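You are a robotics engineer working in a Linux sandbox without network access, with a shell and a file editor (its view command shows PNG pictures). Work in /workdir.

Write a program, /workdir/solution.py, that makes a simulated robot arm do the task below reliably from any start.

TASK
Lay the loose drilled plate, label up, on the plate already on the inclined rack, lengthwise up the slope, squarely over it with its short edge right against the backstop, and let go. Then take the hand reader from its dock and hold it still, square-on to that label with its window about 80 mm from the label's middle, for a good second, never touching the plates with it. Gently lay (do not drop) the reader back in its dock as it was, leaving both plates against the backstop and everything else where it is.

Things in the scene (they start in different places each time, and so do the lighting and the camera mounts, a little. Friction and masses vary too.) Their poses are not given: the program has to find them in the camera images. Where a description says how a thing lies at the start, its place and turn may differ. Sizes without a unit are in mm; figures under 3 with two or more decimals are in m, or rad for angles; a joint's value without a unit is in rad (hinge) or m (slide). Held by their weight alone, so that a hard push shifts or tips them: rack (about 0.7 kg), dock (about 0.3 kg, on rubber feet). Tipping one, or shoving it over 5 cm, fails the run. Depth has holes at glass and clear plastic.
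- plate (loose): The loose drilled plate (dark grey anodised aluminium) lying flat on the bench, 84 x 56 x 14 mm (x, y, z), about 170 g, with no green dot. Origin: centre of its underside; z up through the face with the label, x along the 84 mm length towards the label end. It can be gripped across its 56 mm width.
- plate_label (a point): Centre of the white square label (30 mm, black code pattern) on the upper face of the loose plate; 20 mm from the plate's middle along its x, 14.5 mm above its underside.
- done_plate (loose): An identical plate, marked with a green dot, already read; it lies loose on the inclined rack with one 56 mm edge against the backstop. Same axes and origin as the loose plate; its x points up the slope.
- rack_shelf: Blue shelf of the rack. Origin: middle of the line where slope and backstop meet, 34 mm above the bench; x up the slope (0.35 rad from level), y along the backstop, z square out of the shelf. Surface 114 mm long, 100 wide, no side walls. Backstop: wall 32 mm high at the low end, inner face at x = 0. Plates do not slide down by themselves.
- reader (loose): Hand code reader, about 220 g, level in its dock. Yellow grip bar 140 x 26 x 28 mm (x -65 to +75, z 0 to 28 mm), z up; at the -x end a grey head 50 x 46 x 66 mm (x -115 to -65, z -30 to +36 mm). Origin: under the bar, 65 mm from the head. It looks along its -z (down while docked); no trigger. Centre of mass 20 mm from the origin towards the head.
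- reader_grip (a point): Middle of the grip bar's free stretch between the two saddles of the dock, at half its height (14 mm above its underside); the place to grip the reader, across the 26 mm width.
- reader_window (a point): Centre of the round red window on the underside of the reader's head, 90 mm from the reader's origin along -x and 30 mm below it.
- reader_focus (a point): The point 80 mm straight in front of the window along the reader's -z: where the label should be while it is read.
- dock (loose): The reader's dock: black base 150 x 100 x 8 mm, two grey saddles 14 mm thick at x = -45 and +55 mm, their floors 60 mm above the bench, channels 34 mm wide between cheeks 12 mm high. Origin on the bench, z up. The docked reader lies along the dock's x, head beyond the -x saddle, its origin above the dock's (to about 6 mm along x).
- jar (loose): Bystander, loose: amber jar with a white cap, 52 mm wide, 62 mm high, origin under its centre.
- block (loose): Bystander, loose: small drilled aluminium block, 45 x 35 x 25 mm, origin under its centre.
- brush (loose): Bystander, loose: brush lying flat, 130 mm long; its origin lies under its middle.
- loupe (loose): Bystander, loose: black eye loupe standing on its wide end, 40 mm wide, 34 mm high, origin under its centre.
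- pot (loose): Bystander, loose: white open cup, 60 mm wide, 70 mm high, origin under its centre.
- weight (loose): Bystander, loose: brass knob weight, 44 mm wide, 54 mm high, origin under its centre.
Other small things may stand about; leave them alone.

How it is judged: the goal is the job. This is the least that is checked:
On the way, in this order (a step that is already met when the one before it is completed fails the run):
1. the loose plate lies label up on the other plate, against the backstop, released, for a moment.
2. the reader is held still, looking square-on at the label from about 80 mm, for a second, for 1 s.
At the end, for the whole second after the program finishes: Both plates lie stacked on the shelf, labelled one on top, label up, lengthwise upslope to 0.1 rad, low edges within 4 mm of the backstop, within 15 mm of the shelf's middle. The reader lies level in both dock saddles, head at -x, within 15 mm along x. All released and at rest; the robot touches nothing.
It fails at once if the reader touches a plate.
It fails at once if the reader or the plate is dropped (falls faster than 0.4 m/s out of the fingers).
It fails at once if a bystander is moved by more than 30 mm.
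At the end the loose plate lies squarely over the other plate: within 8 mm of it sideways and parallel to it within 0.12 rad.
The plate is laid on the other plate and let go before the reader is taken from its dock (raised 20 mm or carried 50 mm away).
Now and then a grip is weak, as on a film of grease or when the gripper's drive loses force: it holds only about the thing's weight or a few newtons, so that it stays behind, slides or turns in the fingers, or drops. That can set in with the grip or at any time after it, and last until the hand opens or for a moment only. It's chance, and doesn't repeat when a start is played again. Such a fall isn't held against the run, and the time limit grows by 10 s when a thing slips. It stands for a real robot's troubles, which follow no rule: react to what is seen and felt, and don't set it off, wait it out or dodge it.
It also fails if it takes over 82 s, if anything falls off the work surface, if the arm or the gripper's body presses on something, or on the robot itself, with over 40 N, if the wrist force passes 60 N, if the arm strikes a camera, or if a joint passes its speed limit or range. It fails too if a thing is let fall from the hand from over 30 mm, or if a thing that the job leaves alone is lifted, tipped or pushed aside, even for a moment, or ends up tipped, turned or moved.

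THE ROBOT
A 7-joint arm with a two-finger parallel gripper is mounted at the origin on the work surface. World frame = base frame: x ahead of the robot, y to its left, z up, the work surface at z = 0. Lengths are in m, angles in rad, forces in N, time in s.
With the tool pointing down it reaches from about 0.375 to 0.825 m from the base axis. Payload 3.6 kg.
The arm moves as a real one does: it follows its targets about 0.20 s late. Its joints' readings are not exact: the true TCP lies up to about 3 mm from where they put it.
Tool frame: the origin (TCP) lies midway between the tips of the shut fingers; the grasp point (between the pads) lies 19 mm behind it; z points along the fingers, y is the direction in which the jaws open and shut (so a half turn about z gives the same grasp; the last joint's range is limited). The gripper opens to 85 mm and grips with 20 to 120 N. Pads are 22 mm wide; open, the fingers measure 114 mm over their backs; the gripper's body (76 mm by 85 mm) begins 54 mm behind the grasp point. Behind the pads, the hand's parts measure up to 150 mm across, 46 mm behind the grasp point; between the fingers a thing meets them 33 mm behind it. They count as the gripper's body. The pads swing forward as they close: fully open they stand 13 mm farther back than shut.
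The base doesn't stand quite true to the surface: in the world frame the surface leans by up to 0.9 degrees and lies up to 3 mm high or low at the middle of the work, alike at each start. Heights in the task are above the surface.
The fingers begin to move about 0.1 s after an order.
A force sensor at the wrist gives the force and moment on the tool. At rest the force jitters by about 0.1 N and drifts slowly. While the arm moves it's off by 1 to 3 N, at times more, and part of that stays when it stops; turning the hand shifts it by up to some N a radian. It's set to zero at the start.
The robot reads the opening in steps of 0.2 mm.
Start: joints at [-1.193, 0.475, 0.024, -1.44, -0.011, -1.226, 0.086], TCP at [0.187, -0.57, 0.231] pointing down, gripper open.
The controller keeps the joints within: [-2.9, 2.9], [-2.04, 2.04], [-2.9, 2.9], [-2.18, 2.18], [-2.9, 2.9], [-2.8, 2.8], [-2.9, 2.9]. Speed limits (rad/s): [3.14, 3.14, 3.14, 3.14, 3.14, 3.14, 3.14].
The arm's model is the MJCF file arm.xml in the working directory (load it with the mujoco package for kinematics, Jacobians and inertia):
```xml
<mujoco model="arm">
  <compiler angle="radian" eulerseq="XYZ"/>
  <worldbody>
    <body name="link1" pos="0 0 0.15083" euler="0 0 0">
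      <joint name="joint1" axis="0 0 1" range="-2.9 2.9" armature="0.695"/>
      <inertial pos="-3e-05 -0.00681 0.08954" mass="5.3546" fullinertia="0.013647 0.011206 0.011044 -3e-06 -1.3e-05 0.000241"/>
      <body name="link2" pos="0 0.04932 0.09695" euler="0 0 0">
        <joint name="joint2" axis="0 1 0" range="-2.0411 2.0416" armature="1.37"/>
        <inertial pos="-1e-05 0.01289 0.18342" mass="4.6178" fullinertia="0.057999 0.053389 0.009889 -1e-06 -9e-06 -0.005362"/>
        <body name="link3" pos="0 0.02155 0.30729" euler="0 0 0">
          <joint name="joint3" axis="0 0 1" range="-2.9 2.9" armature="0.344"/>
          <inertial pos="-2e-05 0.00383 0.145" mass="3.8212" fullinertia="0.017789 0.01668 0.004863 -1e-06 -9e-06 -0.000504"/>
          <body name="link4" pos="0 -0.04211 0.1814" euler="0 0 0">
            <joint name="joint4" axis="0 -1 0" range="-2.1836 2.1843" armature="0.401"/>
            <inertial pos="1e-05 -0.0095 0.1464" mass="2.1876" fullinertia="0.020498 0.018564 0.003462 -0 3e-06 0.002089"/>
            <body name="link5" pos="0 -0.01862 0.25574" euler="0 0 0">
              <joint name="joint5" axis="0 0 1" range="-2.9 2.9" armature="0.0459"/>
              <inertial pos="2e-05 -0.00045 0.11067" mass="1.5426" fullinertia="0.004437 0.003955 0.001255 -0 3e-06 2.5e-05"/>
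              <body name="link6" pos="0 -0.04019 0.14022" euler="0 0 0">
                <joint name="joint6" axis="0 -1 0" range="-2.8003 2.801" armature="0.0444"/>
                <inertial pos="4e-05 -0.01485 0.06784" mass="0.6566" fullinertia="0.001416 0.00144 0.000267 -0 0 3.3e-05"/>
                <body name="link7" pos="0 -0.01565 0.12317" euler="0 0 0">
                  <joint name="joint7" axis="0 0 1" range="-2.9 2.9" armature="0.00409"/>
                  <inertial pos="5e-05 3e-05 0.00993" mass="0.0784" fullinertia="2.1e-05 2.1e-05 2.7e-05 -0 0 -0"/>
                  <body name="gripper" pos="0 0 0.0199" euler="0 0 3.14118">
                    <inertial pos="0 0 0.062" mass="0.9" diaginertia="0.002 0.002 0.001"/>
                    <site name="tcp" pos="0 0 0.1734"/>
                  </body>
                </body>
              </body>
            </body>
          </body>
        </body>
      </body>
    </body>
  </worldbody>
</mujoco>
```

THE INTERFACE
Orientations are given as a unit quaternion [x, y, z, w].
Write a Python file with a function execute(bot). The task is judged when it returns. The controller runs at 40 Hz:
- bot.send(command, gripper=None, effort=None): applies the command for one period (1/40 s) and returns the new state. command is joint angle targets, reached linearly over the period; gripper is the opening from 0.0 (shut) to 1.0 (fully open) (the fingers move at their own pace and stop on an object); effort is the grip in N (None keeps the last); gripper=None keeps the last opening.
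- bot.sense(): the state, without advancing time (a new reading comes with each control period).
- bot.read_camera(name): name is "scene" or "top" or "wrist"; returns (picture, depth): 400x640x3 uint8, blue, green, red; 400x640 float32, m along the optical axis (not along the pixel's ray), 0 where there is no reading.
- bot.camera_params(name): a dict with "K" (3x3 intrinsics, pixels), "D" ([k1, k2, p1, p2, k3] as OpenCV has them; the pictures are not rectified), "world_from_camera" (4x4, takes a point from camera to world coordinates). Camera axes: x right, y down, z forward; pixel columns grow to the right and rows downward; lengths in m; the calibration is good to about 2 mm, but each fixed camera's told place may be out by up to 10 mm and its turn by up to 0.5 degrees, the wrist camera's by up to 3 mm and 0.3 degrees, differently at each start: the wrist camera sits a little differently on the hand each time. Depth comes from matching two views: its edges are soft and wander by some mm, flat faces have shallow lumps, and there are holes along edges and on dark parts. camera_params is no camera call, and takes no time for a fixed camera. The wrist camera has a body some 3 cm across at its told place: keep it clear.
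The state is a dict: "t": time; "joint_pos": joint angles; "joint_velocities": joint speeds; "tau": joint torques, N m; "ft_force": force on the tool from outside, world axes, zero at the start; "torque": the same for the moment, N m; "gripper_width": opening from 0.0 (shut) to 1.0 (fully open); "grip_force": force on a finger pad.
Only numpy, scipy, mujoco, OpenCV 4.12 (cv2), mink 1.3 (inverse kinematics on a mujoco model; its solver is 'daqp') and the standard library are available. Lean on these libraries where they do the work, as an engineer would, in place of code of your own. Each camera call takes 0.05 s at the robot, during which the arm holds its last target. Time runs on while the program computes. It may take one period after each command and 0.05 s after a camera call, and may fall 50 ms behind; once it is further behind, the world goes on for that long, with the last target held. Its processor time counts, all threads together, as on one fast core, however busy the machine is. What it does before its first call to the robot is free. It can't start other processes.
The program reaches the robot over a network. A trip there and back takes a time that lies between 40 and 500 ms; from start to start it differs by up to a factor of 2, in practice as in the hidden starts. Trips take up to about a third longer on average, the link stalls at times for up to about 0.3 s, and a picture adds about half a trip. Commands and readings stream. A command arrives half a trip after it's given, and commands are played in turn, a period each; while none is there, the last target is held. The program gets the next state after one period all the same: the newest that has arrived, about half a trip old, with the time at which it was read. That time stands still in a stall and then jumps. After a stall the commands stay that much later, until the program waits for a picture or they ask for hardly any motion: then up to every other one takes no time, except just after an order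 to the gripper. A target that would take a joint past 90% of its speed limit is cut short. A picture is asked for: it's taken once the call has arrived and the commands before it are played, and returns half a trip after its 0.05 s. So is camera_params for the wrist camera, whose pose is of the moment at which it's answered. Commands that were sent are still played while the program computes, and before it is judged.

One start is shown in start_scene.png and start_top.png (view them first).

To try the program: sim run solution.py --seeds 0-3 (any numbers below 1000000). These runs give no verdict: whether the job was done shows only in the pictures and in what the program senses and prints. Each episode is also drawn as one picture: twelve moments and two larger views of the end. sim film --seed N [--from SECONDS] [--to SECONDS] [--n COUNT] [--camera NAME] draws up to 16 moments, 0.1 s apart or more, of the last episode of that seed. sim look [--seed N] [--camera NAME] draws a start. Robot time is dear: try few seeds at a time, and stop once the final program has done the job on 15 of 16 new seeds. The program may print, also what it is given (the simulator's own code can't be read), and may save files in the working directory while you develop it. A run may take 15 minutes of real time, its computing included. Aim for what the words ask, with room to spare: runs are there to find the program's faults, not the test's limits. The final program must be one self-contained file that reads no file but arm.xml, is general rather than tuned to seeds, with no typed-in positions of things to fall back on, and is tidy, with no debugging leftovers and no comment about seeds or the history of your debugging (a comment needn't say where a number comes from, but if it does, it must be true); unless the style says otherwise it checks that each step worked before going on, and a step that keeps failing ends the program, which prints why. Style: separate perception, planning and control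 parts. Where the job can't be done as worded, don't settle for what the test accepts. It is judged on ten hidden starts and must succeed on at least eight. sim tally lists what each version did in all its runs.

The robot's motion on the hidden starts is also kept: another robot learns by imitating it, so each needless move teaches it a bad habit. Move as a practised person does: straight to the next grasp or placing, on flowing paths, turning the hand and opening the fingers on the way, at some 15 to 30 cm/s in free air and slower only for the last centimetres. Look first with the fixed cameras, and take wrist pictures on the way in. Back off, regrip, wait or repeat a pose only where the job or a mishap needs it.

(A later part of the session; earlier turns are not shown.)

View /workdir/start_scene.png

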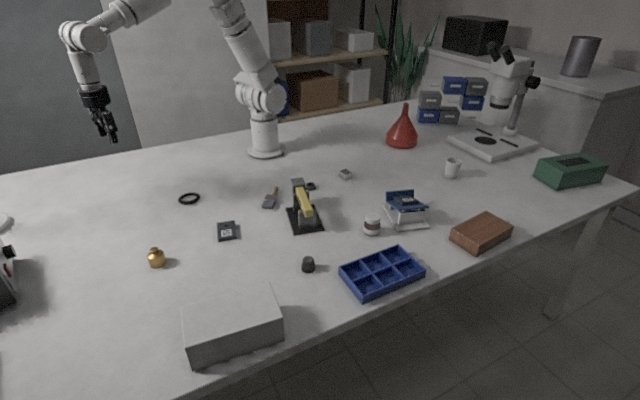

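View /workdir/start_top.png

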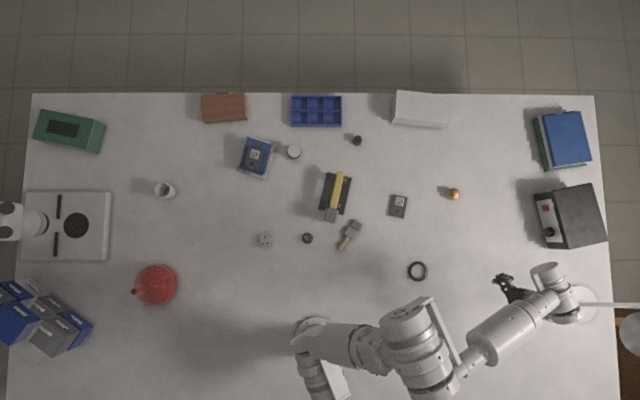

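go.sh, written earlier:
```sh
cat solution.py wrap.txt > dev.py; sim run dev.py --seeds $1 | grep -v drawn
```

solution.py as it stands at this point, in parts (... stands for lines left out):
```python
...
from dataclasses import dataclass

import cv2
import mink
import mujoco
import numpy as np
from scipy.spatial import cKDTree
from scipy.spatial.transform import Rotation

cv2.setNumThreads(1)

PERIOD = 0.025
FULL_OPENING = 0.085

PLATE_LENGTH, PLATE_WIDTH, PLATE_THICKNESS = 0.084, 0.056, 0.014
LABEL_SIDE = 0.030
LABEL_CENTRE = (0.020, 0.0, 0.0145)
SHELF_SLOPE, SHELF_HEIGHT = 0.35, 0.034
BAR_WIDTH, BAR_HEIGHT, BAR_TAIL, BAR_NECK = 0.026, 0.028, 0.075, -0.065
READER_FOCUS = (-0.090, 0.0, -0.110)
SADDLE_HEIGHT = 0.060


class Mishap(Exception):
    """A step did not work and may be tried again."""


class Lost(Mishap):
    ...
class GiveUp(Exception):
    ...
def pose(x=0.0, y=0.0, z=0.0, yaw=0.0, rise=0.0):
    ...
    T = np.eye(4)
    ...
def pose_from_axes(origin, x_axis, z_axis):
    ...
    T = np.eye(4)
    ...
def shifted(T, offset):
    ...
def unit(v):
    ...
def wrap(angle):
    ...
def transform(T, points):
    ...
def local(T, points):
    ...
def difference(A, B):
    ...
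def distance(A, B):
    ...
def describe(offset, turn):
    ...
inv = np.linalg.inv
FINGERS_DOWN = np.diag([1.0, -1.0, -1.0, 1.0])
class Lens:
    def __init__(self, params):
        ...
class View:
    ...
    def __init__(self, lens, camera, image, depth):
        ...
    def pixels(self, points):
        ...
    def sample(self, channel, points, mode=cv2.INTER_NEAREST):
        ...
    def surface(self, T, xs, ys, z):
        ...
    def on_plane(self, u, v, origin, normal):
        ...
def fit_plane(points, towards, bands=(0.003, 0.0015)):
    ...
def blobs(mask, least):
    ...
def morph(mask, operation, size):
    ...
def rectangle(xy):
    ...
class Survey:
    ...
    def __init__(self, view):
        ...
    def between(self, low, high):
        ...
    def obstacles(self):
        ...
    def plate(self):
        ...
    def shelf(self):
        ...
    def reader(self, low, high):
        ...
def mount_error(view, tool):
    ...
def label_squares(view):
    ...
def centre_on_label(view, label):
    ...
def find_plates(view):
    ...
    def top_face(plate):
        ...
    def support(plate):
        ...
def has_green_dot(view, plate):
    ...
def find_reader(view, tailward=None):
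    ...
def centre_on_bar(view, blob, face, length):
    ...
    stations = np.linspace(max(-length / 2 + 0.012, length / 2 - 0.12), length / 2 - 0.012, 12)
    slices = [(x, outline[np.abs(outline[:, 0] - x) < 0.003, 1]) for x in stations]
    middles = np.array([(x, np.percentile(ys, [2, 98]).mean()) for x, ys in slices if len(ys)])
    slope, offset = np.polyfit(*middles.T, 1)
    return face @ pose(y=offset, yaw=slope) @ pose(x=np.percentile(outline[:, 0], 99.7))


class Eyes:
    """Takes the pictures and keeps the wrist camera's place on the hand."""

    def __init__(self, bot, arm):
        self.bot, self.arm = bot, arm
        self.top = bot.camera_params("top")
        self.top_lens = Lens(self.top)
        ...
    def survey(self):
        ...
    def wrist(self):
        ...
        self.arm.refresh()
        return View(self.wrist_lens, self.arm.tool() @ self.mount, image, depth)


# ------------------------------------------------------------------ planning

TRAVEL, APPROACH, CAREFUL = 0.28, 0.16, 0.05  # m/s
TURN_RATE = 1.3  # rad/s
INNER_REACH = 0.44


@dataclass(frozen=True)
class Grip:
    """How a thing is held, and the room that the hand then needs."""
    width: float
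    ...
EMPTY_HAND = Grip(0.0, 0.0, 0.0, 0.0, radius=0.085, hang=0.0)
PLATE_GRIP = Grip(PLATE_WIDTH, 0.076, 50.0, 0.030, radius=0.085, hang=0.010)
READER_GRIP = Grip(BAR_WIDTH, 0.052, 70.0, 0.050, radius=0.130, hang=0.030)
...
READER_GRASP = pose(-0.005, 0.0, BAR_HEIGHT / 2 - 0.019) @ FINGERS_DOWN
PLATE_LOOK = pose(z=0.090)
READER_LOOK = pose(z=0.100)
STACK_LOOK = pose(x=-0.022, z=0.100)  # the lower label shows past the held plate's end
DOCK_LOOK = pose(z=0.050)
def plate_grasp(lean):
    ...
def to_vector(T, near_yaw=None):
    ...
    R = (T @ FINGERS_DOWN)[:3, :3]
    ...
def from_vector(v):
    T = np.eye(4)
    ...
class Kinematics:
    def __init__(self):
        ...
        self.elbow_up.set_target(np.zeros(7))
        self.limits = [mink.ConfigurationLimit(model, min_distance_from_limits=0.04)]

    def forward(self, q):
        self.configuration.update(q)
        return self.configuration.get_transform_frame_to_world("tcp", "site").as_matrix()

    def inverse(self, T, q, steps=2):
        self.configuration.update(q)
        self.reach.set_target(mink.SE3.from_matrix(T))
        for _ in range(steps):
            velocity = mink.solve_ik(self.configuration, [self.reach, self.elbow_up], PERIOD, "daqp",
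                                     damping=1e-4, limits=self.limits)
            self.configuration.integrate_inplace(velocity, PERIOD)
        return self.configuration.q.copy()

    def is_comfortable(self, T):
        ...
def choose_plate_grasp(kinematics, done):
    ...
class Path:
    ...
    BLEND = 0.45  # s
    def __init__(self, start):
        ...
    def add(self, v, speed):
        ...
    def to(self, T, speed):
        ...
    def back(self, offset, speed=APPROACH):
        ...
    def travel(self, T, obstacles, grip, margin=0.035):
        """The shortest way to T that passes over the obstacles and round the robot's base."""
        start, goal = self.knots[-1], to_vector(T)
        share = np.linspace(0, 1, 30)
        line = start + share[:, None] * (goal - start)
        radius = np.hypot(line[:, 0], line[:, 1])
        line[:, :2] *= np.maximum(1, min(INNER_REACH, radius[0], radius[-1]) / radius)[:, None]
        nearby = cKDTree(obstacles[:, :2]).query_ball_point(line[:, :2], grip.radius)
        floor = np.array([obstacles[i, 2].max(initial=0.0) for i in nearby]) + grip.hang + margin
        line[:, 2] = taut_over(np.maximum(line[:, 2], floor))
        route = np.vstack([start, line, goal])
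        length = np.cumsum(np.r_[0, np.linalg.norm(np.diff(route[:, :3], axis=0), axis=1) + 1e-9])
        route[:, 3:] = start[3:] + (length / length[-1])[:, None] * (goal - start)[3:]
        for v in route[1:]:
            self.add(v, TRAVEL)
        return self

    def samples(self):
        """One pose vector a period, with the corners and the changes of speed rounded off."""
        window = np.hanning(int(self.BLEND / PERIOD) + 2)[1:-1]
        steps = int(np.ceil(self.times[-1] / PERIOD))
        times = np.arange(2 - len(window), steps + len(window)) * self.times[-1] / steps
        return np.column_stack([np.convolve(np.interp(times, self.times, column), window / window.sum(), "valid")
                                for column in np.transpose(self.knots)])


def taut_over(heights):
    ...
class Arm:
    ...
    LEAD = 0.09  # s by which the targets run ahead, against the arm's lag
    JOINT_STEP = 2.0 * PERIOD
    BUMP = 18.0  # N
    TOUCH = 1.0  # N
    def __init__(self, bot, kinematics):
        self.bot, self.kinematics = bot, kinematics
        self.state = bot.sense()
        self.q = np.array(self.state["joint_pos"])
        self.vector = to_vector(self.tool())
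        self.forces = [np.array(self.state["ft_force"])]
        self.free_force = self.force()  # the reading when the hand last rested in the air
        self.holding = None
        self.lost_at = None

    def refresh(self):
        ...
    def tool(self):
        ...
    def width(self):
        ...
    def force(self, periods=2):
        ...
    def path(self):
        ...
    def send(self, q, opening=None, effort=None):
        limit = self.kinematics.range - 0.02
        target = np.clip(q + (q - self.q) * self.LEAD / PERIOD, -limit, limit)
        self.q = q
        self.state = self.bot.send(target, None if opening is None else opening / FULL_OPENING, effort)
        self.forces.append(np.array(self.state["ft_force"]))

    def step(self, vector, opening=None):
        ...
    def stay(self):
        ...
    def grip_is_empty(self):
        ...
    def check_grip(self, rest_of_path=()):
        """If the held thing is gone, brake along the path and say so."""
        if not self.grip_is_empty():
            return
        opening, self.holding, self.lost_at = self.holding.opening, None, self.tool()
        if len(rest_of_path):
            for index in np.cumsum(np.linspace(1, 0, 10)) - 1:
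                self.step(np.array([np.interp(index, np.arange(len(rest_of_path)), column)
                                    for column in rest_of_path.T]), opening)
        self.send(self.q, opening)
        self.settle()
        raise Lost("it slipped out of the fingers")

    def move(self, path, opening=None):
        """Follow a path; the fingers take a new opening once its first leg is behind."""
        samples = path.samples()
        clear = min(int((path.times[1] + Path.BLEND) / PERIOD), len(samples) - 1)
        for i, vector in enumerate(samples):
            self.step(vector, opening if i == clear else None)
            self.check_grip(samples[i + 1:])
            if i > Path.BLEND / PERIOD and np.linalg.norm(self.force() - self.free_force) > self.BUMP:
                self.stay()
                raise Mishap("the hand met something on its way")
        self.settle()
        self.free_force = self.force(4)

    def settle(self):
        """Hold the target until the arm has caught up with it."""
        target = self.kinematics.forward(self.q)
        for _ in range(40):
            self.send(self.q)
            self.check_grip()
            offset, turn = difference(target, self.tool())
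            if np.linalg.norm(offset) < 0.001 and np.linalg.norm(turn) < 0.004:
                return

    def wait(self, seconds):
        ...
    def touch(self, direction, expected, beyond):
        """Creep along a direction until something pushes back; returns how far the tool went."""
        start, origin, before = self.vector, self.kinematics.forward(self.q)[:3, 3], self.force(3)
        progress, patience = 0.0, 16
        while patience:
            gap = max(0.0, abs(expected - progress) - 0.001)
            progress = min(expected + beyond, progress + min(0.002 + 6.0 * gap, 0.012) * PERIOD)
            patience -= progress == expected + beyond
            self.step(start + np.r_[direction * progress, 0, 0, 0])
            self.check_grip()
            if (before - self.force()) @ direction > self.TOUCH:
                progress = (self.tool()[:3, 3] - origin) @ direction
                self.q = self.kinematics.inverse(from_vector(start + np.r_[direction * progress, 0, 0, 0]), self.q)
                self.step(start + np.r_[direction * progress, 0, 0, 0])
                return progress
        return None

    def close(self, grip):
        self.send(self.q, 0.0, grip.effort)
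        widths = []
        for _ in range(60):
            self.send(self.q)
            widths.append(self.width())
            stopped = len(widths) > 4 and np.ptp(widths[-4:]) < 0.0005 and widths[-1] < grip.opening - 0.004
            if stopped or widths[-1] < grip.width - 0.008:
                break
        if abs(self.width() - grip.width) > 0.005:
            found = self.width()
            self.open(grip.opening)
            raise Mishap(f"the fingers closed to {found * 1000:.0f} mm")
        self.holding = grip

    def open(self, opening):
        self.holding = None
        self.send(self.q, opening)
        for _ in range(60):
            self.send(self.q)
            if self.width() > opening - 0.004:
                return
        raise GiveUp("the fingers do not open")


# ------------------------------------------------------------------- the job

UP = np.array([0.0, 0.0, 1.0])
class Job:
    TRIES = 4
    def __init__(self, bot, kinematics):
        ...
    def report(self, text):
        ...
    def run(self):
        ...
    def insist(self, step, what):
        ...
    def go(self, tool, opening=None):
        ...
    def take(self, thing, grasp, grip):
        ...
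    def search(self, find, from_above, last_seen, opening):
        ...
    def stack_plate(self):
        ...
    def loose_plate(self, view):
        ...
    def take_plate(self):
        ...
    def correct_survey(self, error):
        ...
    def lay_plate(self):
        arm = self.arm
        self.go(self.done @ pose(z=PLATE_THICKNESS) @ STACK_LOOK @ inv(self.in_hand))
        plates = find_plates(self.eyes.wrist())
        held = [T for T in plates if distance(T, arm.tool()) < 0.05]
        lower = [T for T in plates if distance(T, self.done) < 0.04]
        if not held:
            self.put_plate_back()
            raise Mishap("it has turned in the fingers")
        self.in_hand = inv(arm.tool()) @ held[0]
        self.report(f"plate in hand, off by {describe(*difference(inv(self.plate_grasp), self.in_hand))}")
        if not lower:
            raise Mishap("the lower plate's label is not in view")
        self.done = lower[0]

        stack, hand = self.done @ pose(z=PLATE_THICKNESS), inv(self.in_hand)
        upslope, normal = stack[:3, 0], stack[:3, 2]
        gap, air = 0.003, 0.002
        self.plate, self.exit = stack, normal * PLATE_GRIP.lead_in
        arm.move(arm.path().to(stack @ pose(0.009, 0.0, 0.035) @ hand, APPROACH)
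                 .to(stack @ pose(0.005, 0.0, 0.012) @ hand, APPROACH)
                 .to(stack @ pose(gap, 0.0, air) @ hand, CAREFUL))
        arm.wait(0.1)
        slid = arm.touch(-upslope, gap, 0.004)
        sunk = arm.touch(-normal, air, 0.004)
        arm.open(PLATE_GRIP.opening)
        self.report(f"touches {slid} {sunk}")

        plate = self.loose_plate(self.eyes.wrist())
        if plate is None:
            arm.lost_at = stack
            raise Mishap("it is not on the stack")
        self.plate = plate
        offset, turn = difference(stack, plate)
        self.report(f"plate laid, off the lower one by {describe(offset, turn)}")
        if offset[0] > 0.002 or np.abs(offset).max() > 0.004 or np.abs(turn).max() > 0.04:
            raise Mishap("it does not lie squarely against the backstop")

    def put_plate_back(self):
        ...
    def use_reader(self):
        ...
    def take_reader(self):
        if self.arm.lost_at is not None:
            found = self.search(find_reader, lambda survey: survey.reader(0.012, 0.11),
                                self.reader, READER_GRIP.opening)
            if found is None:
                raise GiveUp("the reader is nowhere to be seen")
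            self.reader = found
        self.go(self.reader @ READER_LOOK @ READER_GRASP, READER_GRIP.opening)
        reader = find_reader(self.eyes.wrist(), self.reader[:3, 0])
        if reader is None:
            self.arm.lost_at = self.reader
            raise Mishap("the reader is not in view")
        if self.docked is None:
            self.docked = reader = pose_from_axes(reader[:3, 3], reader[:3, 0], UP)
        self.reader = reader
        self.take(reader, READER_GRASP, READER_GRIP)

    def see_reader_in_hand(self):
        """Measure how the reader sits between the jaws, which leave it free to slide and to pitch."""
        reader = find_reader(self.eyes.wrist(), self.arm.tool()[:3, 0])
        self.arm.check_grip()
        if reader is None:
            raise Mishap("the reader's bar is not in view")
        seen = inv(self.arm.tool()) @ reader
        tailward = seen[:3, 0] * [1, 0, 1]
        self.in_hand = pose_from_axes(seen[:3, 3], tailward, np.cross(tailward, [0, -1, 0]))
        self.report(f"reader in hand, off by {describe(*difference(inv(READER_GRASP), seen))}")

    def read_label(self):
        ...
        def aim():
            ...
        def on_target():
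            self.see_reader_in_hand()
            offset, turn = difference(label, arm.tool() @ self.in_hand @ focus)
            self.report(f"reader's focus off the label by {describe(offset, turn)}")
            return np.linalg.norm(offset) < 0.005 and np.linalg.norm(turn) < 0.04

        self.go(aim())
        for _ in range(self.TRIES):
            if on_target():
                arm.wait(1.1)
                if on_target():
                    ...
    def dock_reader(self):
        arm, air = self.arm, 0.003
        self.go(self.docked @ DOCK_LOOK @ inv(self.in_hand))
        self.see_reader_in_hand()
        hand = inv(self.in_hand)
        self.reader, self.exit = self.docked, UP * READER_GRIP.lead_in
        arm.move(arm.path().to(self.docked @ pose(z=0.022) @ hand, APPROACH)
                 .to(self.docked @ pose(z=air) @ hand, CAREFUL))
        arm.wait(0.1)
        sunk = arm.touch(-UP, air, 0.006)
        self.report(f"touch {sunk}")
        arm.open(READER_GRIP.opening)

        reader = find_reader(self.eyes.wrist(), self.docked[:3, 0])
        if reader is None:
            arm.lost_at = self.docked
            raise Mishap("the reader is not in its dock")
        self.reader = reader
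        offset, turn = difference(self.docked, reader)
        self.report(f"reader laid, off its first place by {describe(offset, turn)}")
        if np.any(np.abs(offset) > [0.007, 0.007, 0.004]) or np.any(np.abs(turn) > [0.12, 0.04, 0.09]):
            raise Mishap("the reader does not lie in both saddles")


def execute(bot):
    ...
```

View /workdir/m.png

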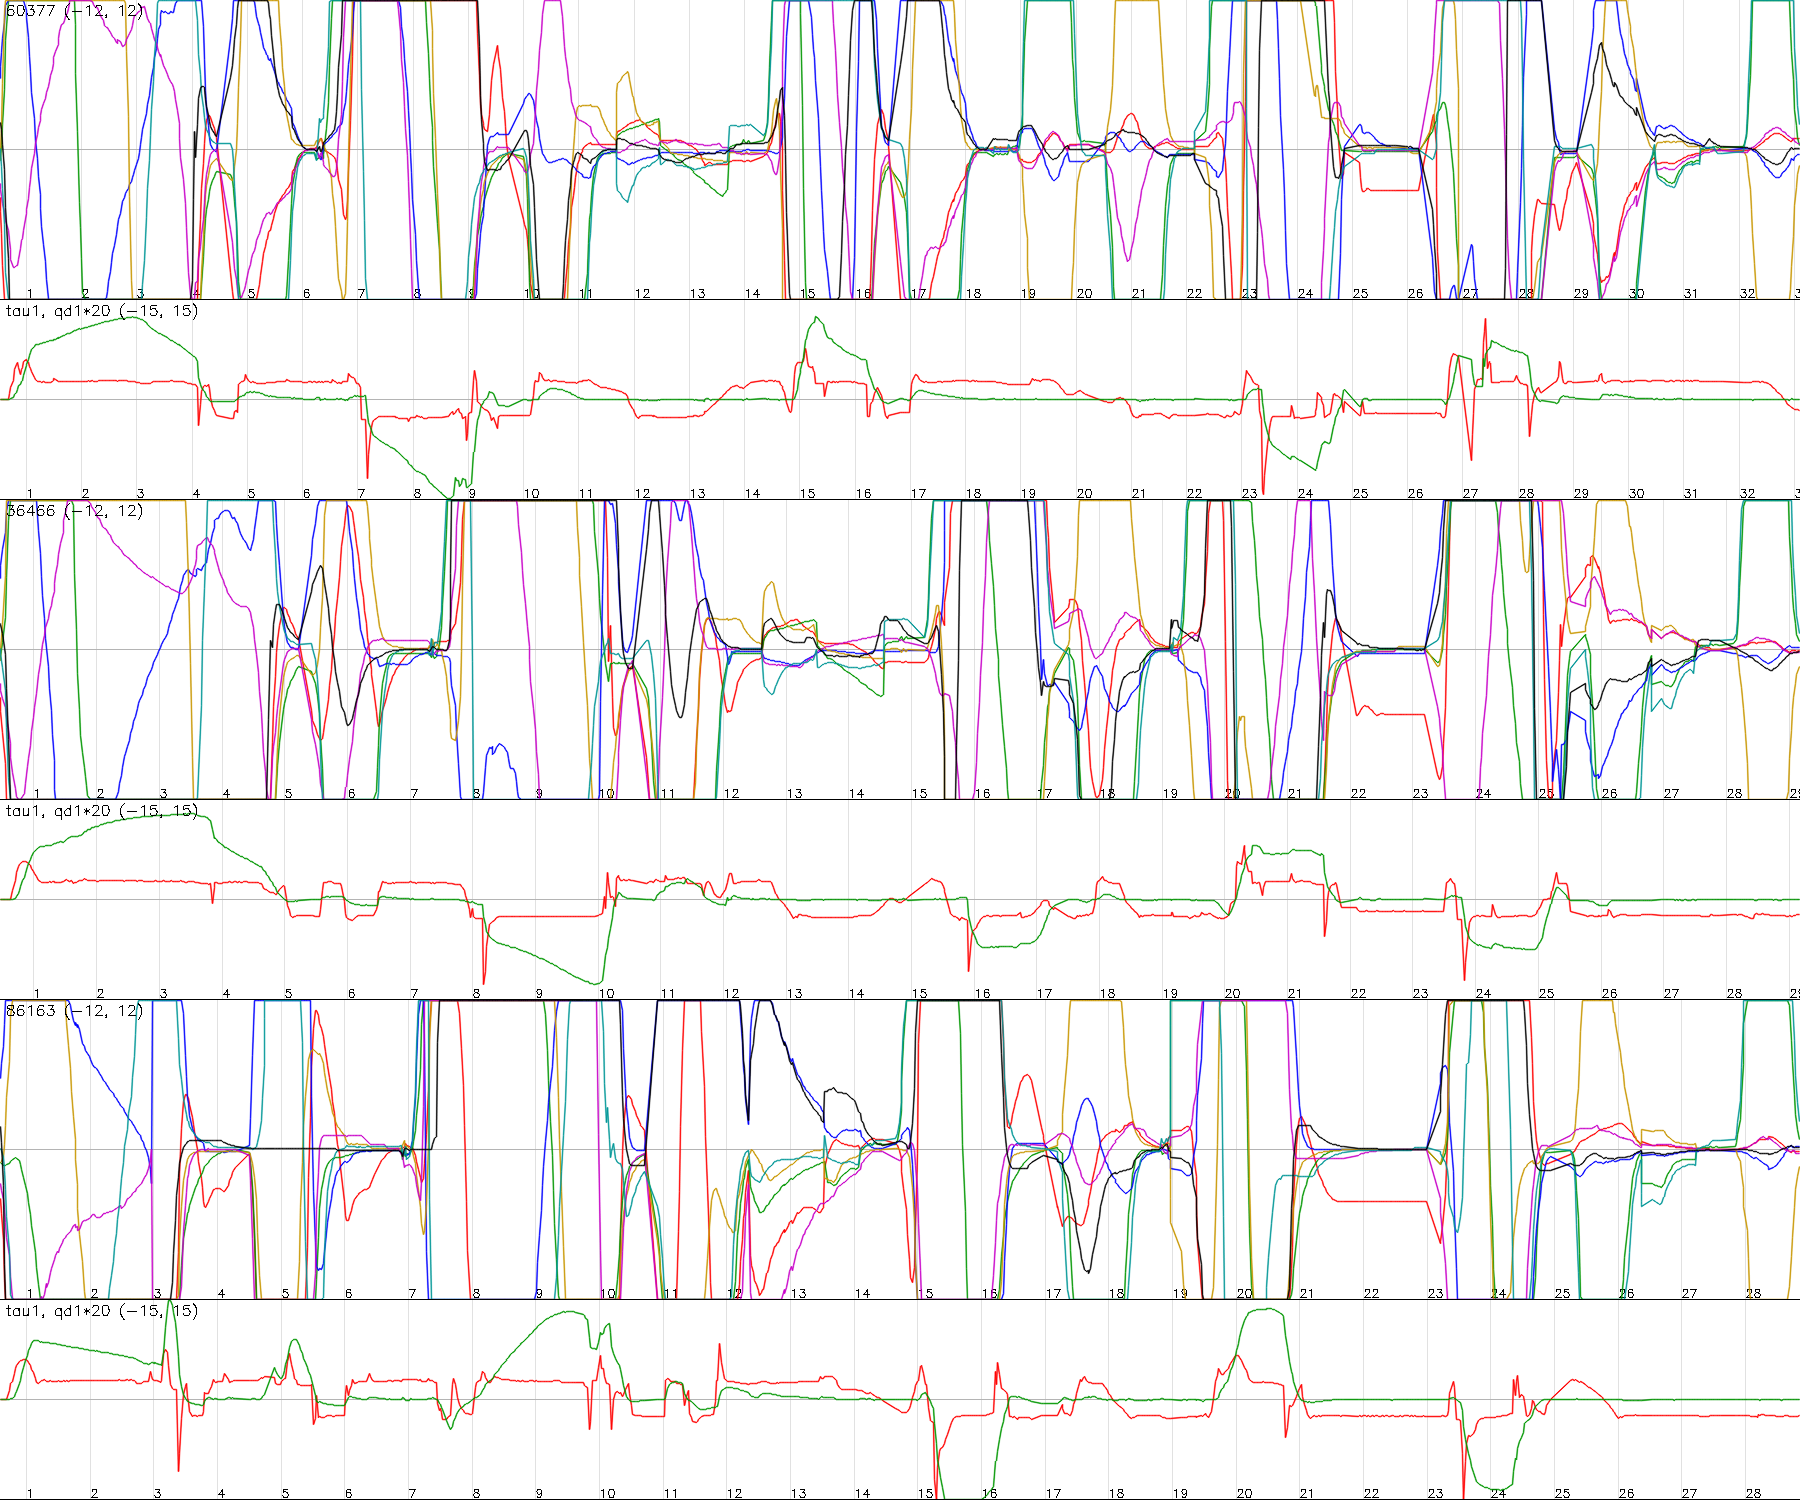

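```bash
cd /workdir; cat > t4.py <<'E'
from solution import *
import pickle
np.set_printoptions(precision=2,suppress=True,linewidth=160)
k=Kinematics()
for f,a,b in (('36466',21.3,23.),('86163',16.1,17.3),('60377',24.4,25.6)):
    L=pickle.load(open(f'data/r_{f}.pkl','rb'))['log'];L=[l for l in L if a<l[2]['t']<b];q0=L[-1][0][0] if f!='86163' else L[len(L)//2][0][0]
    for q,g,s in L[:34]: print(f,'%.3f cmd %.2f pos %.2f vel %.1f tau %.2f'%(s['t'],(q[0]-q0)*1e3,(s['joint_pos'][0]-q0)*1e3,s['joint_velocities'][0]*1e3,s['tau'][0]))
for f in ('60377','36466','86163'):
    d=pickle.load(open(f'data/r_{f}.pkl','rb'));lens=Lens(d['params']['wrist']);M=inv(k.forward(d['pics'][0][3]['joint_pos']))@d['params']['wrist']['world_from_camera']
    for n,im,dp,s in d['pics'][2:]:
        v=View(lens,k.forward(s['joint_pos'])@M,im,dp);P=v.points
        m=v.valid&(P[...,2]>.04)&(P[...,2]<.066)
        print(f,round(s['t'],1),[(P[b].mean(0)[:2]*1e3).round(1).tolist() for b in blobs(m,500) if not(b[0].any() or b[:,0].any() or b[:,-1].any())])
E
python t4.py
```

```text
36466 21.308 cmd -5.89 pos -108.08 vel 371.8 tau 2.74
36466 21.342 cmd -2.57 pos -95.73 vel 368.3 tau 2.75
36466 21.358 cmd -0.24 pos -89.58 vel 370.2 tau 2.70
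36466 21.375 cmd 1.25 pos -83.45 vel 366.0 tau 2.59
36466 21.400 cmd 2.09 pos -74.33 vel 361.5 tau 2.43
36466 21.425 cmd 2.49 pos -65.31 vel 355.7 tau 2.39
36466 21.467 cmd 2.67 pos -50.68 vel 344.0 tau 2.30
36466 21.492 cmd 2.80 pos -42.18 vel 337.0 tau 2.31
36466 21.517 cmd 3.05 pos -33.87 vel 331.7 tau 2.21
36466 21.542 cmd 3.48 pos -25.45 vel 343.7 tau 2.20
36466 21.567 cmd 4.12 pos -16.91 vel 331.5 tau 2.19
36466 21.592 cmd 0.00 pos -10.54 vel 207.1 tau -5.57
36466 21.617 cmd 0.00 pos -6.32 vel 139.2 tau -3.29
36466 21.642 cmd 0.00 pos -3.43 vel 95.2 tau -0.18
36466 21.658 cmd 0.00 pos -1.98 vel 79.8 tau 1.06
36466 21.683 cmd 0.00 pos -0.29 vel 59.0 tau 1.95
36466 21.717 cmd 0.00 pos 1.32 vel 38.5 tau 2.25
36466 21.742 cmd 0.00 pos 2.13 vel 22.7 tau 2.33
36466 21.767 cmd 0.00 pos 2.45 vel 2.8 tau 2.58
36466 21.783 cmd 0.00 pos 2.44 vel -7.7 tau 2.25
36466 21.808 cmd 0.00 pos 2.19 vel -14.4 tau 0.72
36466 21.842 cmd 0.00 pos 1.60 vel -18.9 tau -0.65
36466 21.867 cmd 0.00 pos 1.01 vel -26.1 tau -1.25
36466 22.092 cmd 0.00 pos -5.27 vel -0.4 tau -1.21
36466 22.117 cmd 0.00 pos -5.31 vel -2.6 tau -1.50
36466 22.150 cmd 0.00 pos -5.05 vel 13.4 tau -1.74
36466 22.167 cmd 0.00 pos -4.86 vel 13.0 tau -1.77
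36466 22.192 cmd 0.00 pos -4.65 vel 3.4 tau -1.76
36466 22.233 cmd 0.00 pos -4.52 vel 1.6 tau -1.76
36466 22.258 cmd 0.00 pos -4.55 vel -1.2 tau -1.72
36466 22.283 cmd 0.00 pos -4.61 vel -2.2 tau -1.76
36466 22.308 cmd 0.00 pos -4.71 vel -2.6 tau -1.77
36466 22.325 cmd 0.00 pos -4.78 vel -4.0 tau -1.80
36466 22.350 cmd 0.00 pos -4.90 vel -7.6 tau -1.76
86163 16.117 cmd -9.08 pos 113.92 vel -702.1 tau -2.20
86163 16.142 cmd -7.47 pos 96.53 vel -688.7 tau -2.17
86163 16.158 cmd -5.56 pos 85.14 vel -677.2 tau -2.11
86163 16.192 cmd -3.72 pos 62.86 vel -658.8 tau -2.00
86163 16.217 cmd -2.23 pos 48.86 vel -470.5 tau 4.23
86163 16.242 cmd -1.27 pos 37.57 vel -462.7 tau 2.22
86163 16.258 cmd -0.84 pos 30.40 vel -388.9 tau 5.61
86163 16.283 cmd 0.00 pos 21.85 vel -301.6 tau 3.72
86163 16.317 cmd 0.00 pos 13.34 vel -215.8 tau 1.68
86163 16.342 cmd 0.00 pos 8.65 vel -162.1 tau 1.49
86163 16.367 cmd 0.00 pos 5.25 vel -110.1 tau 1.28
86163 16.392 cmd 0.00 pos 2.94 vel -73.2 tau 0.99
86163 16.408 cmd 0.00 pos 1.87 vel -54.8 tau 0.77
86163 16.433 cmd 0.00 pos 1.70 vel 11.4 tau -2.56
86163 16.467 cmd 0.00 pos 2.27 vel 24.7 tau -2.62
86163 16.492 cmd 0.00 pos 2.84 vel 22.4 tau -2.68
86163 16.517 cmd 0.00 pos 3.43 vel 21.7 tau -2.63
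86163 16.533 cmd 0.00 pos 3.83 vel 22.9 tau -2.66
86163 16.558 cmd 0.00 pos 4.37 vel 18.6 tau -3.04
86163 16.575 cmd 0.00 pos 4.70 vel 22.3 tau -2.75
86163 16.617 cmd 0.00 pos 5.36 vel 13.4 tau -2.74
86163 16.642 cmd 0.00 pos 5.65 vel 10.3 tau -2.74
86163 16.667 cmd 0.00 pos 5.85 vel 5.0 tau -2.75
86163 16.692 cmd 0.00 pos 5.96 vel 0.8 tau -2.72
86163 16.717 cmd 0.00 pos 5.98 vel -1.4 tau -2.72
86163 16.742 cmd 0.00 pos 5.92 vel -4.7 tau -2.71
86163 16.758 cmd 0.00 pos 5.84 vel -7.0 tau -2.73
86163 16.792 cmd 0.00 pos 5.52 vel -13.1 tau -3.07
86163 16.792 cmd 0.00 pos 5.52 vel -13.1 tau -3.07
86163 16.792 cmd 0.00 pos 5.52 vel -13.1 tau -3.07
86163 16.792 cmd 0.00 pos 5.52 vel -13.1 tau -3.07
86163 16.792 cmd 0.00 pos 5.52 vel -13.1 tau -3.07
86163 16.792 cmd 0.00 pos 5.52 vel -13.1 tau -3.07
86163 16.942 cmd 0.00 pos 1.78 vel -27.7 tau -2.47
60377 24.433 cmd 0.00 pos 83.76 vel -353.6 tau 0.35
60377 24.450 cmd 0.00 pos 77.94 vel -349.5 tau -0.09
60377 24.475 cmd 0.00 pos 69.35 vel -326.1 tau -0.96
60377 24.492 cmd 0.00 pos 64.01 vel -320.7 tau -2.78
60377 24.500 cmd 0.00 pos 61.36 vel -319.5 tau -2.74
60377 24.500 cmd 0.00 pos 61.36 vel -319.5 tau -2.74
60377 24.575 cmd 0.00 pos 36.97 vel -330.2 tau -2.25
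60377 24.583 cmd 0.00 pos 34.22 vel -329.6 tau -2.30
60377 24.608 cmd 0.00 pos 25.95 vel -317.0 tau -1.92
60377 24.658 cmd 0.00 pos 13.40 vel -205.6 tau 0.72
60377 24.675 cmd 0.00 pos 10.20 vel -177.9 tau 0.94
60377 24.700 cmd 0.00 pos 6.27 vel -138.8 tau 0.68
60377 24.725 cmd 0.00 pos 3.19 vel -109.2 tau 0.55
60377 24.750 cmd 0.00 pos 0.83 vel -73.5 tau 0.51
60377 24.783 cmd 0.00 pos -1.37 vel -54.0 tau 0.08
60377 24.808 cmd 0.00 pos -2.35 vel -27.3 tau 0.03
60377 24.833 cmd 0.00 pos -1.92 vel 67.5 tau -1.91
60377 24.858 cmd 0.00 pos -0.21 vel 73.4 tau -0.33
60377 25.125 cmd 0.00 pos -1.01 vel -51.8 tau -2.46
60377 25.150 cmd 0.00 pos -2.26 vel -49.9 tau -2.46
60377 25.167 cmd 0.00 pos -3.03 vel -31.8 tau -1.26
60377 25.192 cmd 0.00 pos -3.40 vel -3.5 tau -0.28
60377 25.225 cmd 0.00 pos -3.34 vel 4.6 tau -2.06
60377 25.250 cmd 0.00 pos -3.17 vel 7.4 tau -2.10
60377 25.258 cmd 0.00 pos -3.14 vel 3.9 tau -2.11
60377 25.267 cmd 0.00 pos -3.11 vel 4.1 tau -2.12
60377 25.292 cmd 0.00 pos -3.10 vel -5.0 tau -2.13
60377 25.333 cmd 0.00 pos -3.25 vel -4.5 tau -2.08
60377 25.367 cmd 0.00 pos -3.33 vel -2.5 tau -2.05
60377 25.392 cmd 0.00 pos -3.33 vel 1.6 tau -2.08
60377 25.425 cmd 0.00 pos -3.32 vel -1.5 tau -2.03
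60377 25.450 cmd 0.00 pos -3.32 vel -1.8 tau -2.04
60377 25.458 cmd 0.00 pos -3.32 vel -0.4 tau -2.09
60377 25.483 cmd 0.00 pos -3.32 vel 0.7 tau -2.12
60377 4.7 [[670.0, 163.5]]
60377 10.0 [[547.0999755859375, -336.0], [546.2000122070312, -525.0999755859375]]
60377 14.3 [[534.5999755859375, -334.0]]
60377 16.8 [[625.5999755859375, -60.599998474121094]]
60377 20.5 [[620.0, -20.899999618530273]]
60377 25.1 [[543.5, -529.7000122070312]]
60377 26.4 [[546.5, -527.0]]
60377 29.3 []
60377 32.0 [[626.2999877929688, -19.200000762939453], [634.5, -61.0], [722.4000244140625, -5.400000095367432]]
36466 5.4 [[511.1000061035156, 503.3999938964844]]
36466 10.8 [[647.2000122070312, -7.900000095367432]]
36466 15.2 [[632.2000122070312, -13.399999618530273]]
36466 17.5 [[407.3999938964844, -277.5]]
36466 22.1 [[721.5, 178.39999389648438], [655.7000122070312, 36.5], [681.9000244140625, -45.5]]
36466 23.4 [[720.5999755859375, 180.89999389648438], [655.0, 37.599998474121094], [682.2000122070312, -44.20000076293945]]
36466 25.7 []
36466 28.1 [[414.20001220703125, -276.6000061035156], [414.3999938964844, -319.70001220703125]]
86163 4.5 []
86163 10.9 [[550.9000244140625, 307.29998779296875]]
86163 14.6 [[539.2000122070312, 311.8999938964844]]
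86163 17.2 [[677.7999877929688, 184.39999389648438], [560.2000122070312, 112.9000015258789], [548.0999755859375, 75.0]]
86163 21.9 [[675.2000122070312, 190.0], [648.0, 65.30000305175781], [555.0999755859375, 95.0999984741211], [586.0999755859375, 338.8999938964844]]
86163 23.2 [[675.4000244140625, 189.8000030517578], [648.2000122070312, 65.30000305175781], [555.9000244140625, 97.4000015258789], [586.0, 339.5]]
86163 25.2 [[677.7000122070312, 185.39999389648438]]
86163 27.8 [[567.0999755859375, 112.9000015258789], [555.5999755859375, 72.19999694824219], [658.0999755859375, 81.19999694824219], [588.0999755859375, 51.900001525878906]]
```

```bash
cd /workdir; python - <<'E'
s=open('solution.py').read()
def rep(a,b):
    global s
    assert s.count(a)==1,(s.count(a),a)
    s=s.replace(a,b)
rep('''class Eyes:''','''def find_dock(view, guess):
    """Pose of the dock near a guess, from the sides and the tail end of its base."""
    x, y, z = local(guess, view.points[view.valid & (view.grey < np.median(view.grey))]).T
    near = (np.abs(x) < 0.11) & (np.abs(y) < 0.085)
    base = near & (np.abs(z - DOCK_BASE[2]) < 0.003)
    sides = []
    for station in np.arange(-0.06, 0.06, 0.008):
        ys = y[base & (np.abs(x - station) < 0.004)]
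        if len(ys) > 50 and abs(np.ptp(edges := np.percentile(ys, [1, 99])) - DOCK_BASE[1]) < 0.005:
            sides.append((station, edges.mean()))
    if len(sides) < 5:
        return None
    slope, offset = theilslopes(*np.transpose(sides)[::-1])[:2]
    tail = np.percentile((x + slope * y)[base & (np.abs(y - offset) < 0.04)], 99.5)
    return guess @ pose(y=offset, yaw=np.arctan(slope)) @ pose(x=tail - DOCK_BASE[0] / 2)


class Eyes:''')
rep("from scipy.spatial.transform import Rotation\n","from scipy.spatial.transform import Rotation\nfrom scipy.stats import theilslopes\n")
rep("SADDLE_HEIGHT = 0.060\n","DOCK_BASE = (0.150, 0.100, 0.008)\nSADDLE_HEIGHT = 0.060\n")
rep('''    def inverse(self, T, q, steps=2):
        self.configuration.update(q)
''','''    def inverse(self, T, q, steps=2):
        """Joints near q that reach T. The elbow swings back upright only while the hand travels."""
        self.elbow_up.gain = min(1.0, distance(self.forward(q), T) / (TRAVEL * PERIOD))
''')
rep('''        for v in route[1:]:
            self.add(v, TRAVEL)
        return self
''','''        stations = np.union1d(length[1:], np.linspace(0, length[-1], 60)[1:])
        for station, v in zip(stations, interpolate(stations, length, route)):
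            self.add(v, min(TRAVEL, np.sqrt(2 * BRAKING * (length[-1] - station + 0.004))))
        return self
''')
rep('''        return np.column_stack([np.convolve(np.interp(times, self.times, column), window / window.sum(), "valid")
                                for column in np.transpose(self.knots)])
''','''        return np.column_stack([np.convolve(column, window / window.sum(), "valid")
                                for column in interpolate(times, self.times, self.knots).T])


def interpolate(at, places, rows):
    return np.column_stack([np.interp(at, places, column) for column in np.transpose(rows)])
''')
rep("TURN_RATE = 1.3  # rad/s\n","BRAKING = 0.45  # m/s^2, soft enough not to throw the base joint across its play\nTURN_RATE = 1.3  # rad/s\n")
rep('''            for index in np.cumsum(np.linspace(1, 0, 10)) - 1:
                self.step(np.array([np.interp(index, np.arange(len(rest_of_path)), column)
                                    for column in rest_of_path.T]), opening)
''','''            slowing = np.cumsum(np.linspace(1, 0, 10)) - 1
            for vector in interpolate(slowing, np.arange(len(rest_of_path)), rest_of_path):
                self.step(vector, opening)
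''')
rep('''        self.state = self.bot.send(target, None if opening is None else opening / FULL_OPENING, effort)
        self.forces.append(np.array(self.state["ft_force"]))
''','''        before = self.state["t"]
        self.state = self.bot.send(target, None if opening is None else opening / FULL_OPENING, effort)
        self.stale = 0 if self.state["t"] > before else self.stale + 1
        if not self.stale:
            self.forces.append(np.array(self.state["ft_force"]))
''')
rep("        self.holding = None\n        self.lost_at = None\n","        self.stale = 0  # periods without a new reading\n        self.holding = None\n        self.lost_at = None\n")
rep('''        for _ in range(40):
            self.send(self.q)
            self.check_grip()
            offset, turn = difference(target, self.tool())
            if np.linalg.norm(offset) < 0.001 and np.linalg.norm(turn) < 0.004:
                return
''','''        calm = 0
        for _ in range(60):
            self.send(self.q)
            self.check_grip()
            if not self.stale:
                slow = np.abs(self.state["joint_velocities"]).max() < speed
                calm = calm + 1 if slow and distance(target, self.tool()) < 0.005 else 0
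                if calm == periods:
                    return
''')
rep("def settle(self):","def settle(self, speed=0.025, periods=2):")
rep('''        while patience:
''','''        while patience:
            if self.stale > 2:
                self.send(self.q)
                continue
''')
rep("min(0.002 + 6.0 * gap, 0.012)","min(0.003 + 6.0 * gap, 0.012)")
rep('''            widths.append(self.width())
''','''            if self.stale:
                continue
            widths.append(self.width())
''')
rep("    def move(self, path, opening=None):","    def move(self, path, opening=None, bump=BUMP):")
rep("self.free_force) > self.BUMP","self.free_force) > bump")
rep('''    def see_reader_in_hand(self):
        """Measure how the reader sits between the jaws, which leave it free to slide and to pitch."""
        reader = find_reader(self.eyes.wrist(), self.arm.tool()[:3, 0])
''','''    def see_reader_in_hand(self, view):
        """Measure how the reader sits between the jaws, which leave it free to slide and to pitch."""
        reader = find_reader(view, self.arm.tool()[:3, 0])
''')
rep('''            self.see_reader_in_hand()
            offset''','''            self.see_reader_in_hand(self.eyes.wrist())
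            offset''')
rep('''                arm.wait(1.1)
''','''                arm.settle(speed=0.012, periods=4)
                arm.wait(1.0)
''')
rep('''        self.see_reader_in_hand()
        hand''','''        view = self.eyes.wrist()
        self.see_reader_in_hand(view)
        dock = find_dock(view, self.docked @ pose(z=-SADDLE_HEIGHT))
        self.report(f"dock {dock is not None and describe(*difference(self.docked, dock))}")
        hand''')
rep('''        reader = find_reader(self.eyes.wrist(), self.reader[:3, 0])
''','''        view = self.eyes.wrist()
        reader = find_reader(view, self.reader[:3, 0])
''')
rep('''reader[:3, 0], UP)
''','''reader[:3, 0], UP)
            dock = find_dock(view, self.docked @ pose(z=-SADDLE_HEIGHT))
            self.report(f"dock {dock is not None and describe(*difference(self.docked, dock))}")
''')
rep('''pose(z=0.022) @ hand, APPROACH)
                 .to(self.docked @ pose(z=air) @ hand, CAREFUL))''','''pose(z=0.020) @ hand, APPROACH)
                 .to(self.docked @ pose(z=air) @ hand, CAREFUL * 0.6), bump=7.0)''')
rep("gap, air = 0.003, 0.002","gap, air = 0.0025, 0.002")
open('solution.py','w').write(s)
E
bash go.sh 10-17
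```

```text
seed 10: ran (29.31 s, 0.06 s of it while the program computed)
  peaks (forces smoothed over 0.04 s; joint_speed as a share of its limit): {'wrist_N': 10.59, 'joint_speed': 0.3}
  printed:
     10.9 s  plate in hand, off by [ 0.5 -0.1 -0.8] mm, [ 0.    -0.001  0.001] rad
     14.3 s  touches 0.0019073864624834333 0.0016183850295577468
     14.6 s  plate laid, off the lower one by [-0.2  0.1  0.1] mm, [-0.004  0.006  0.002] rad
     16.5 s  dock [  1.2   1.7 -60. ] mm, [0.    0.    0.015] rad
     20.5 s  reader in hand, off by [ 0.7  0.  -0.4] mm, [0.005 0.01  0.002] rad
     20.5 s  reader's focus off the label by [-0.5  0.1  0.5] mm, [ 0.    0.01 -0.  ] rad
     21.8 s  reader in hand, off by [ 0.7  0.1 -0.4] mm, [0.007 0.01  0.004] rad
     21.8 s  reader's focus off the label by [-0.4  0.1  0.5] mm, [ 0.    0.01 -0.  ] rad
     23.9 s  reader in hand, off by [ 0.9 -0.2 -0.4] mm, [0.006 0.009 0.005] rad
     23.9 s  dock [  1.8   2.  -60. ] mm, [0.    0.    0.019] rad
     26.0 s  touch 0.002661038779438074
     26.8 s  reader laid, off its first place by [-0.2  0.2 -0.1] mm, [0.007 0.01  0.003] rad
     27.9 s  done
    tag 28719
seed 11: ran (30.87 s, 0.06 s of it while the program computed)
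  peaks (forces smoothed over 0.04 s; joint_speed as a share of its limit): {'wrist_N': 18.9, 'joint_speed': 0.54}
  printed:
      8.1 s  plate in hand, off by [ 0.7 -0.2 -0.3] mm, [ 0.004 -0.002  0.002] rad
     11.3 s  touches 0.0024611533752563817 0.0012064999700159128
     11.4 s  plate laid, off the lower one by [-0.7 -0.1  0.7] mm, [-0.001  0.004  0.   ] rad
     15.3 s  dock [  2.9  -1.8 -60. ] mm, [ 0.     0.    -0.017] rad
     21.1 s  reader in hand, off by [ 0.5 -0.6  0. ] mm, [-0.005  0.009  0.011] rad
     21.1 s  reader's focus off the label by [-0.7 -0.7  1. ] mm, [-0.     0.009 -0.   ] rad
     22.4 s  reader in hand, off by [ 0.5 -0.6  0. ] mm, [-0.008  0.008  0.01 ] rad
     22.4 s  reader's focus off the label by [-0.4 -0.9  0.8] mm, [-0.001  0.008 -0.   ] rad
     25.9 s  reader in hand, off by [ 0.5  0.  -0.1] mm, [-0.002  0.008  0.001] rad
     25.9 s  dock [  3.6  -1.4 -60. ] mm, [ 0.     0.    -0.018] rad
     27.9 s  touch 0.002389762287195202
     28.4 s  reader laid, off its first place by [-0.  -0.2  0.2] mm, [-0.006  0.008  0.002] rad
     29.5 s  done
    tag 05461
seed 12: ran (27.98 s, 0.06 s of it while the program computed)
  peaks (forces smoothed over 0.04 s; joint_speed as a share of its limit): {'wrist_N': 11.69, 'joint_speed': 0.29}
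  printed:
     11.2 s  plate in hand, off by [0.1 0.  0.1] mm, [-0.001  0.004 -0.002] rad
     13.8 s  touches 0.0021955943023271103 0.0008830306430695812
     14.0 s  plate laid, off the lower one by [-0.2 -0.1  1. ] mm, [0.002 0.002 0.002] rad
     15.9 s  dock [ -0.8   0.6 -60. ] mm, [ 0.     0.    -0.013] rad
     19.8 s  reader in hand, off by [ 0.5 -0.   0.6] mm, [-0.002  0.009 -0.001] rad
     19.8 s  reader's focus off the label by [-0.5  0.4  1.5] mm, [0.    0.01  0.001] rad
     21.1 s  reader in hand, off by [ 0.4 -0.   0.6] mm, [-0.002  0.01  -0.001] rad
     21.1 s  reader's focus off the label by [-0.6 -0.   1.4] mm, [ 0.    0.01 -0.  ] rad
     23.1 s  reader in hand, off by [0.5 0.  0.6] mm, [ 0.004  0.01  -0.002] rad
     23.1 s  dock [  2.4   2.1 -60. ] mm, [ 0.     0.    -0.008] rad
     24.9 s  touch 0.001573146668469888
     25.5 s  reader laid, off its first place by [ 0.  -0.1  1. ] mm, [0.001 0.009 0.   ] rad
     26.6 s  done
    tag 31812
seed 13: ran (30.33 s, 0.06 s of it while the program computed)
  peaks (forces smoothed over 0.04 s; joint_speed as a share of its limit): {'wrist_N': 9.92, 'joint_speed': 0.41}
  printed:
     10.9 s  plate in hand, off by [-1.6 -0.1 -0.2] mm, [-0.001  0.004 -0.001] rad
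     14.2 s  touches 0.002305789501600278 0.0011449396263195754
     14.4 s  plate laid, off the lower one by [-0.1  0.1  0.6] mm, [-0.003  0.008  0.001] rad
     16.7 s  dock [  6.2  -1.7 -60. ] mm, [0.    0.    0.004] rad
     21.2 s  reader in hand, off by [-0.2 -0.5 -0.2] mm, [-0.006  0.006  0.003] rad
     21.2 s  reader's focus off the label by [-1.1 -0.2  0.5] mm, [0.    0.007 0.001] rad
     22.5 s  reader in hand, off by [-0.2 -0.4 -0.2] mm, [-0.003  0.006  0.005] rad
     22.5 s  reader's focus off the label by [-0.9 -0.4  0.3] mm, [0.    0.006 0.   ] rad
     25.1 s  reader in hand, off by [-0.2 -0.6 -0.1] mm, [-0.006  0.005  0.003] rad
     25.1 s  dock [  6.6  -1.8 -60. ] mm, [ 0.     0.    -0.003] rad
     27.2 s  touch 0.002570422428691266
     27.9 s  reader laid, off its first place by [0.  0.6 0.2] mm, [-0.006  0.005 -0.002] rad
     29.0 s  done
    tag 99869
seed 14: ran (37.12 s)
  peaks (forces smoothed over 0.04 s; joint_speed as a share of its limit): {'wrist_N': 11.19, 'joint_speed': 0.49}
  printed:
     11.0 s  plate in hand, off by [-0.3 -0.1 -0.4] mm, [0.002 0.005 0.   ] rad
     14.2 s  touches 0.0016344905167058597 0.0015666468165927959
     14.5 s  plate laid, off the lower one by [0.5 0.5 0.2] mm, [-0.008  0.008  0.001] rad
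     17.5 s  dock [ -0.9   0.6 -60. ] mm, [ 0.     0.    -0.015] rad
     20.8 s  trying to read the label and dock the reader: it slipped out of the fingers
     27.3 s  reader in hand, off by [ 0.7 -0.1 -0.1] mm, [-0.003  0.002  0.001] rad
     27.3 s  reader's focus off the label by [0.9 0.6 0.5] mm, [0.001 0.001 0.001] rad
     28.6 s  reader in hand, off by [ 0.7 -0.1 -0.1] mm, [-0.003  0.002  0.001] rad
     28.6 s  reader's focus off the label by [ 0.8 -0.2  0.4] mm, [-0.     0.001 -0.   ] rad
     31.6 s  reader in hand, off by [ 0.8 -0.1 -0.3] mm, [-0.003  0.002  0.002] rad
     31.6 s  dock [ -0.9   0.5 -60. ] mm, [ 0.     0.    -0.019] rad
     33.8 s  touch 0.0025071832484316048
     34.5 s  reader laid, off its first place by [-0.2  0.1  0.1] mm, [0.006 0.007 0.005] rad
     35.6 s  done
    tag 62896
seed 15: ran (30.97 s)
  peaks (forces smoothed over 0.04 s; joint_speed as a share of its limit): {'wrist_N': 16.29, 'joint_speed': 0.39}
  printed:
      8.3 s  plate in hand, off by [ 0.7 -0.1 -0.1] mm, [-0.     0.004 -0.001] rad
     11.4 s  touches 0.0015453729276136798 0.0007145262745958223
     11.8 s  plate laid, off the lower one by [ 0.3 -0.1  1. ] mm, [-0.     0.006  0.001] rad
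     15.3 s  dock [  5.4  -0.3 -60. ] mm, [0.    0.    0.011] rad
     20.9 s  reader in hand, off by [ 0.7 -0.1  0.1] mm, [0.005 0.012 0.   ] rad
     20.9 s  reader's focus off the label by [-0.7 -0.2  1.3] mm, [-0.     0.013 -0.001] rad
     22.2 s  reader in hand, off by [ 0.7 -0.   0.1] mm, [ 0.005  0.013 -0.   ] rad
     22.2 s  reader's focus off the label by [-0.6 -0.2  1.2] mm, [-0.     0.013 -0.   ] rad
     25.9 s  reader in hand, off by [0.7 0.1 0. ] mm, [ 0.003  0.012 -0.004] rad
     25.9 s  dock [  6.   -0.1 -60. ] mm, [0.   0.   0.01] rad
     27.9 s  touch 0.002063054069606468
     28.5 s  reader laid, off its first place by [ 0.1 -0.1  0.4] mm, [ 0.004  0.012 -0.   ] rad
     29.6 s  done
    tag 53660
seed 16: ran (32.42 s, 0.05 s of it while the program computed)
  peaks (forces smoothed over 0.04 s; joint_speed as a share of its limit): {'wrist_N': 12.56, 'joint_speed': 0.51}
  printed:
     10.6 s  plate in hand, off by [ 0.  -0.  -0.3] mm, [ 0.     0.    -0.001] rad
     13.6 s  touches 0.0019277918106546524 0.0012895610872092765
     13.7 s  plate laid, off the lower one by [ 0.2 -0.   0.4] mm, [-0.004  0.009  0.001] rad
     15.5 s  dock [  6.3  -0.1 -60. ] mm, [ 0.     0.    -0.025] rad
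     19.2 s  trying to read the label and dock the reader: it slipped out of the fingers
     24.2 s  reader in hand, off by [ 0.5 -0.1 -0.1] mm, [-0.002  0.001  0.001] rad
     24.2 s  reader's focus off the label by [0.2 0.1 0.1] mm, [ 0.     0.002 -0.   ] rad
     25.5 s  reader in hand, off by [ 0.5  0.  -0.1] mm, [ 0.001  0.002 -0.001] rad
     25.5 s  reader's focus off the label by [ 0.3 -0.1  0. ] mm, [ 0.     0.002 -0.   ] rad
     27.4 s  reader in hand, off by [ 0.5 -0.1 -0. ] mm, [-0.001  0.001  0.001] rad
     27.4 s  dock [  7.    0.4 -60. ] mm, [ 0.     0.    -0.017] rad
     29.4 s  touch 0.0024934389402029855
     30.0 s  reader laid, off its first place by [ 0.1  0.2 -0. ] mm, [-0.003  0.01  -0.002] rad
     31.0 s  done
    tag 37149
seed 17: ran (29.57 s, 0.05 s of it while the program computed)
  peaks (forces smoothed over 0.04 s; joint_speed as a share of its limit): {'wrist_N': 12.25, 'joint_speed': 0.37}
  printed:
      7.9 s  plate in hand, off by [-0.1 -0.2 -0.4] mm, [-0.001  0.    -0.002] rad
     10.9 s  touches 0.0020738461156271054 0.0010861779262219481
     11.1 s  plate laid, off the lower one by [-0.1  0.   0.9] mm, [-0.004  0.     0.003] rad
     14.5 s  dock [  2.6   1.7 -60. ] mm, [0.    0.    0.015] rad
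     19.9 s  reader in hand, off by [ 0.1 -0.4 -0.1] mm, [0.002 0.008 0.007] rad
     19.9 s  reader's focus off the label by [-0.7 -0.6  0.6] mm, [ 0.     0.008 -0.001] rad
     21.2 s  reader in hand, off by [ 0.1 -0.5 -0.1] mm, [-0.001  0.008  0.007] rad
     21.2 s  reader's focus off the label by [-0.8 -0.6  0.6] mm, [-0.     0.008 -0.   ] rad
     24.6 s  reader in hand, off by [ 0.3 -0.  -0.1] mm, [-0.001  0.008 -0.004] rad
     24.6 s  dock [  3.    1.9 -60. ] mm, [0.    0.    0.012] rad
     26.6 s  touch 0.002341970906663521
     27.1 s  reader laid, off its first place by [-0.2  0.   0.3] mm, [0.002 0.008 0.   ] rad
     28.2 s  done
    tag 14034
8 run
```

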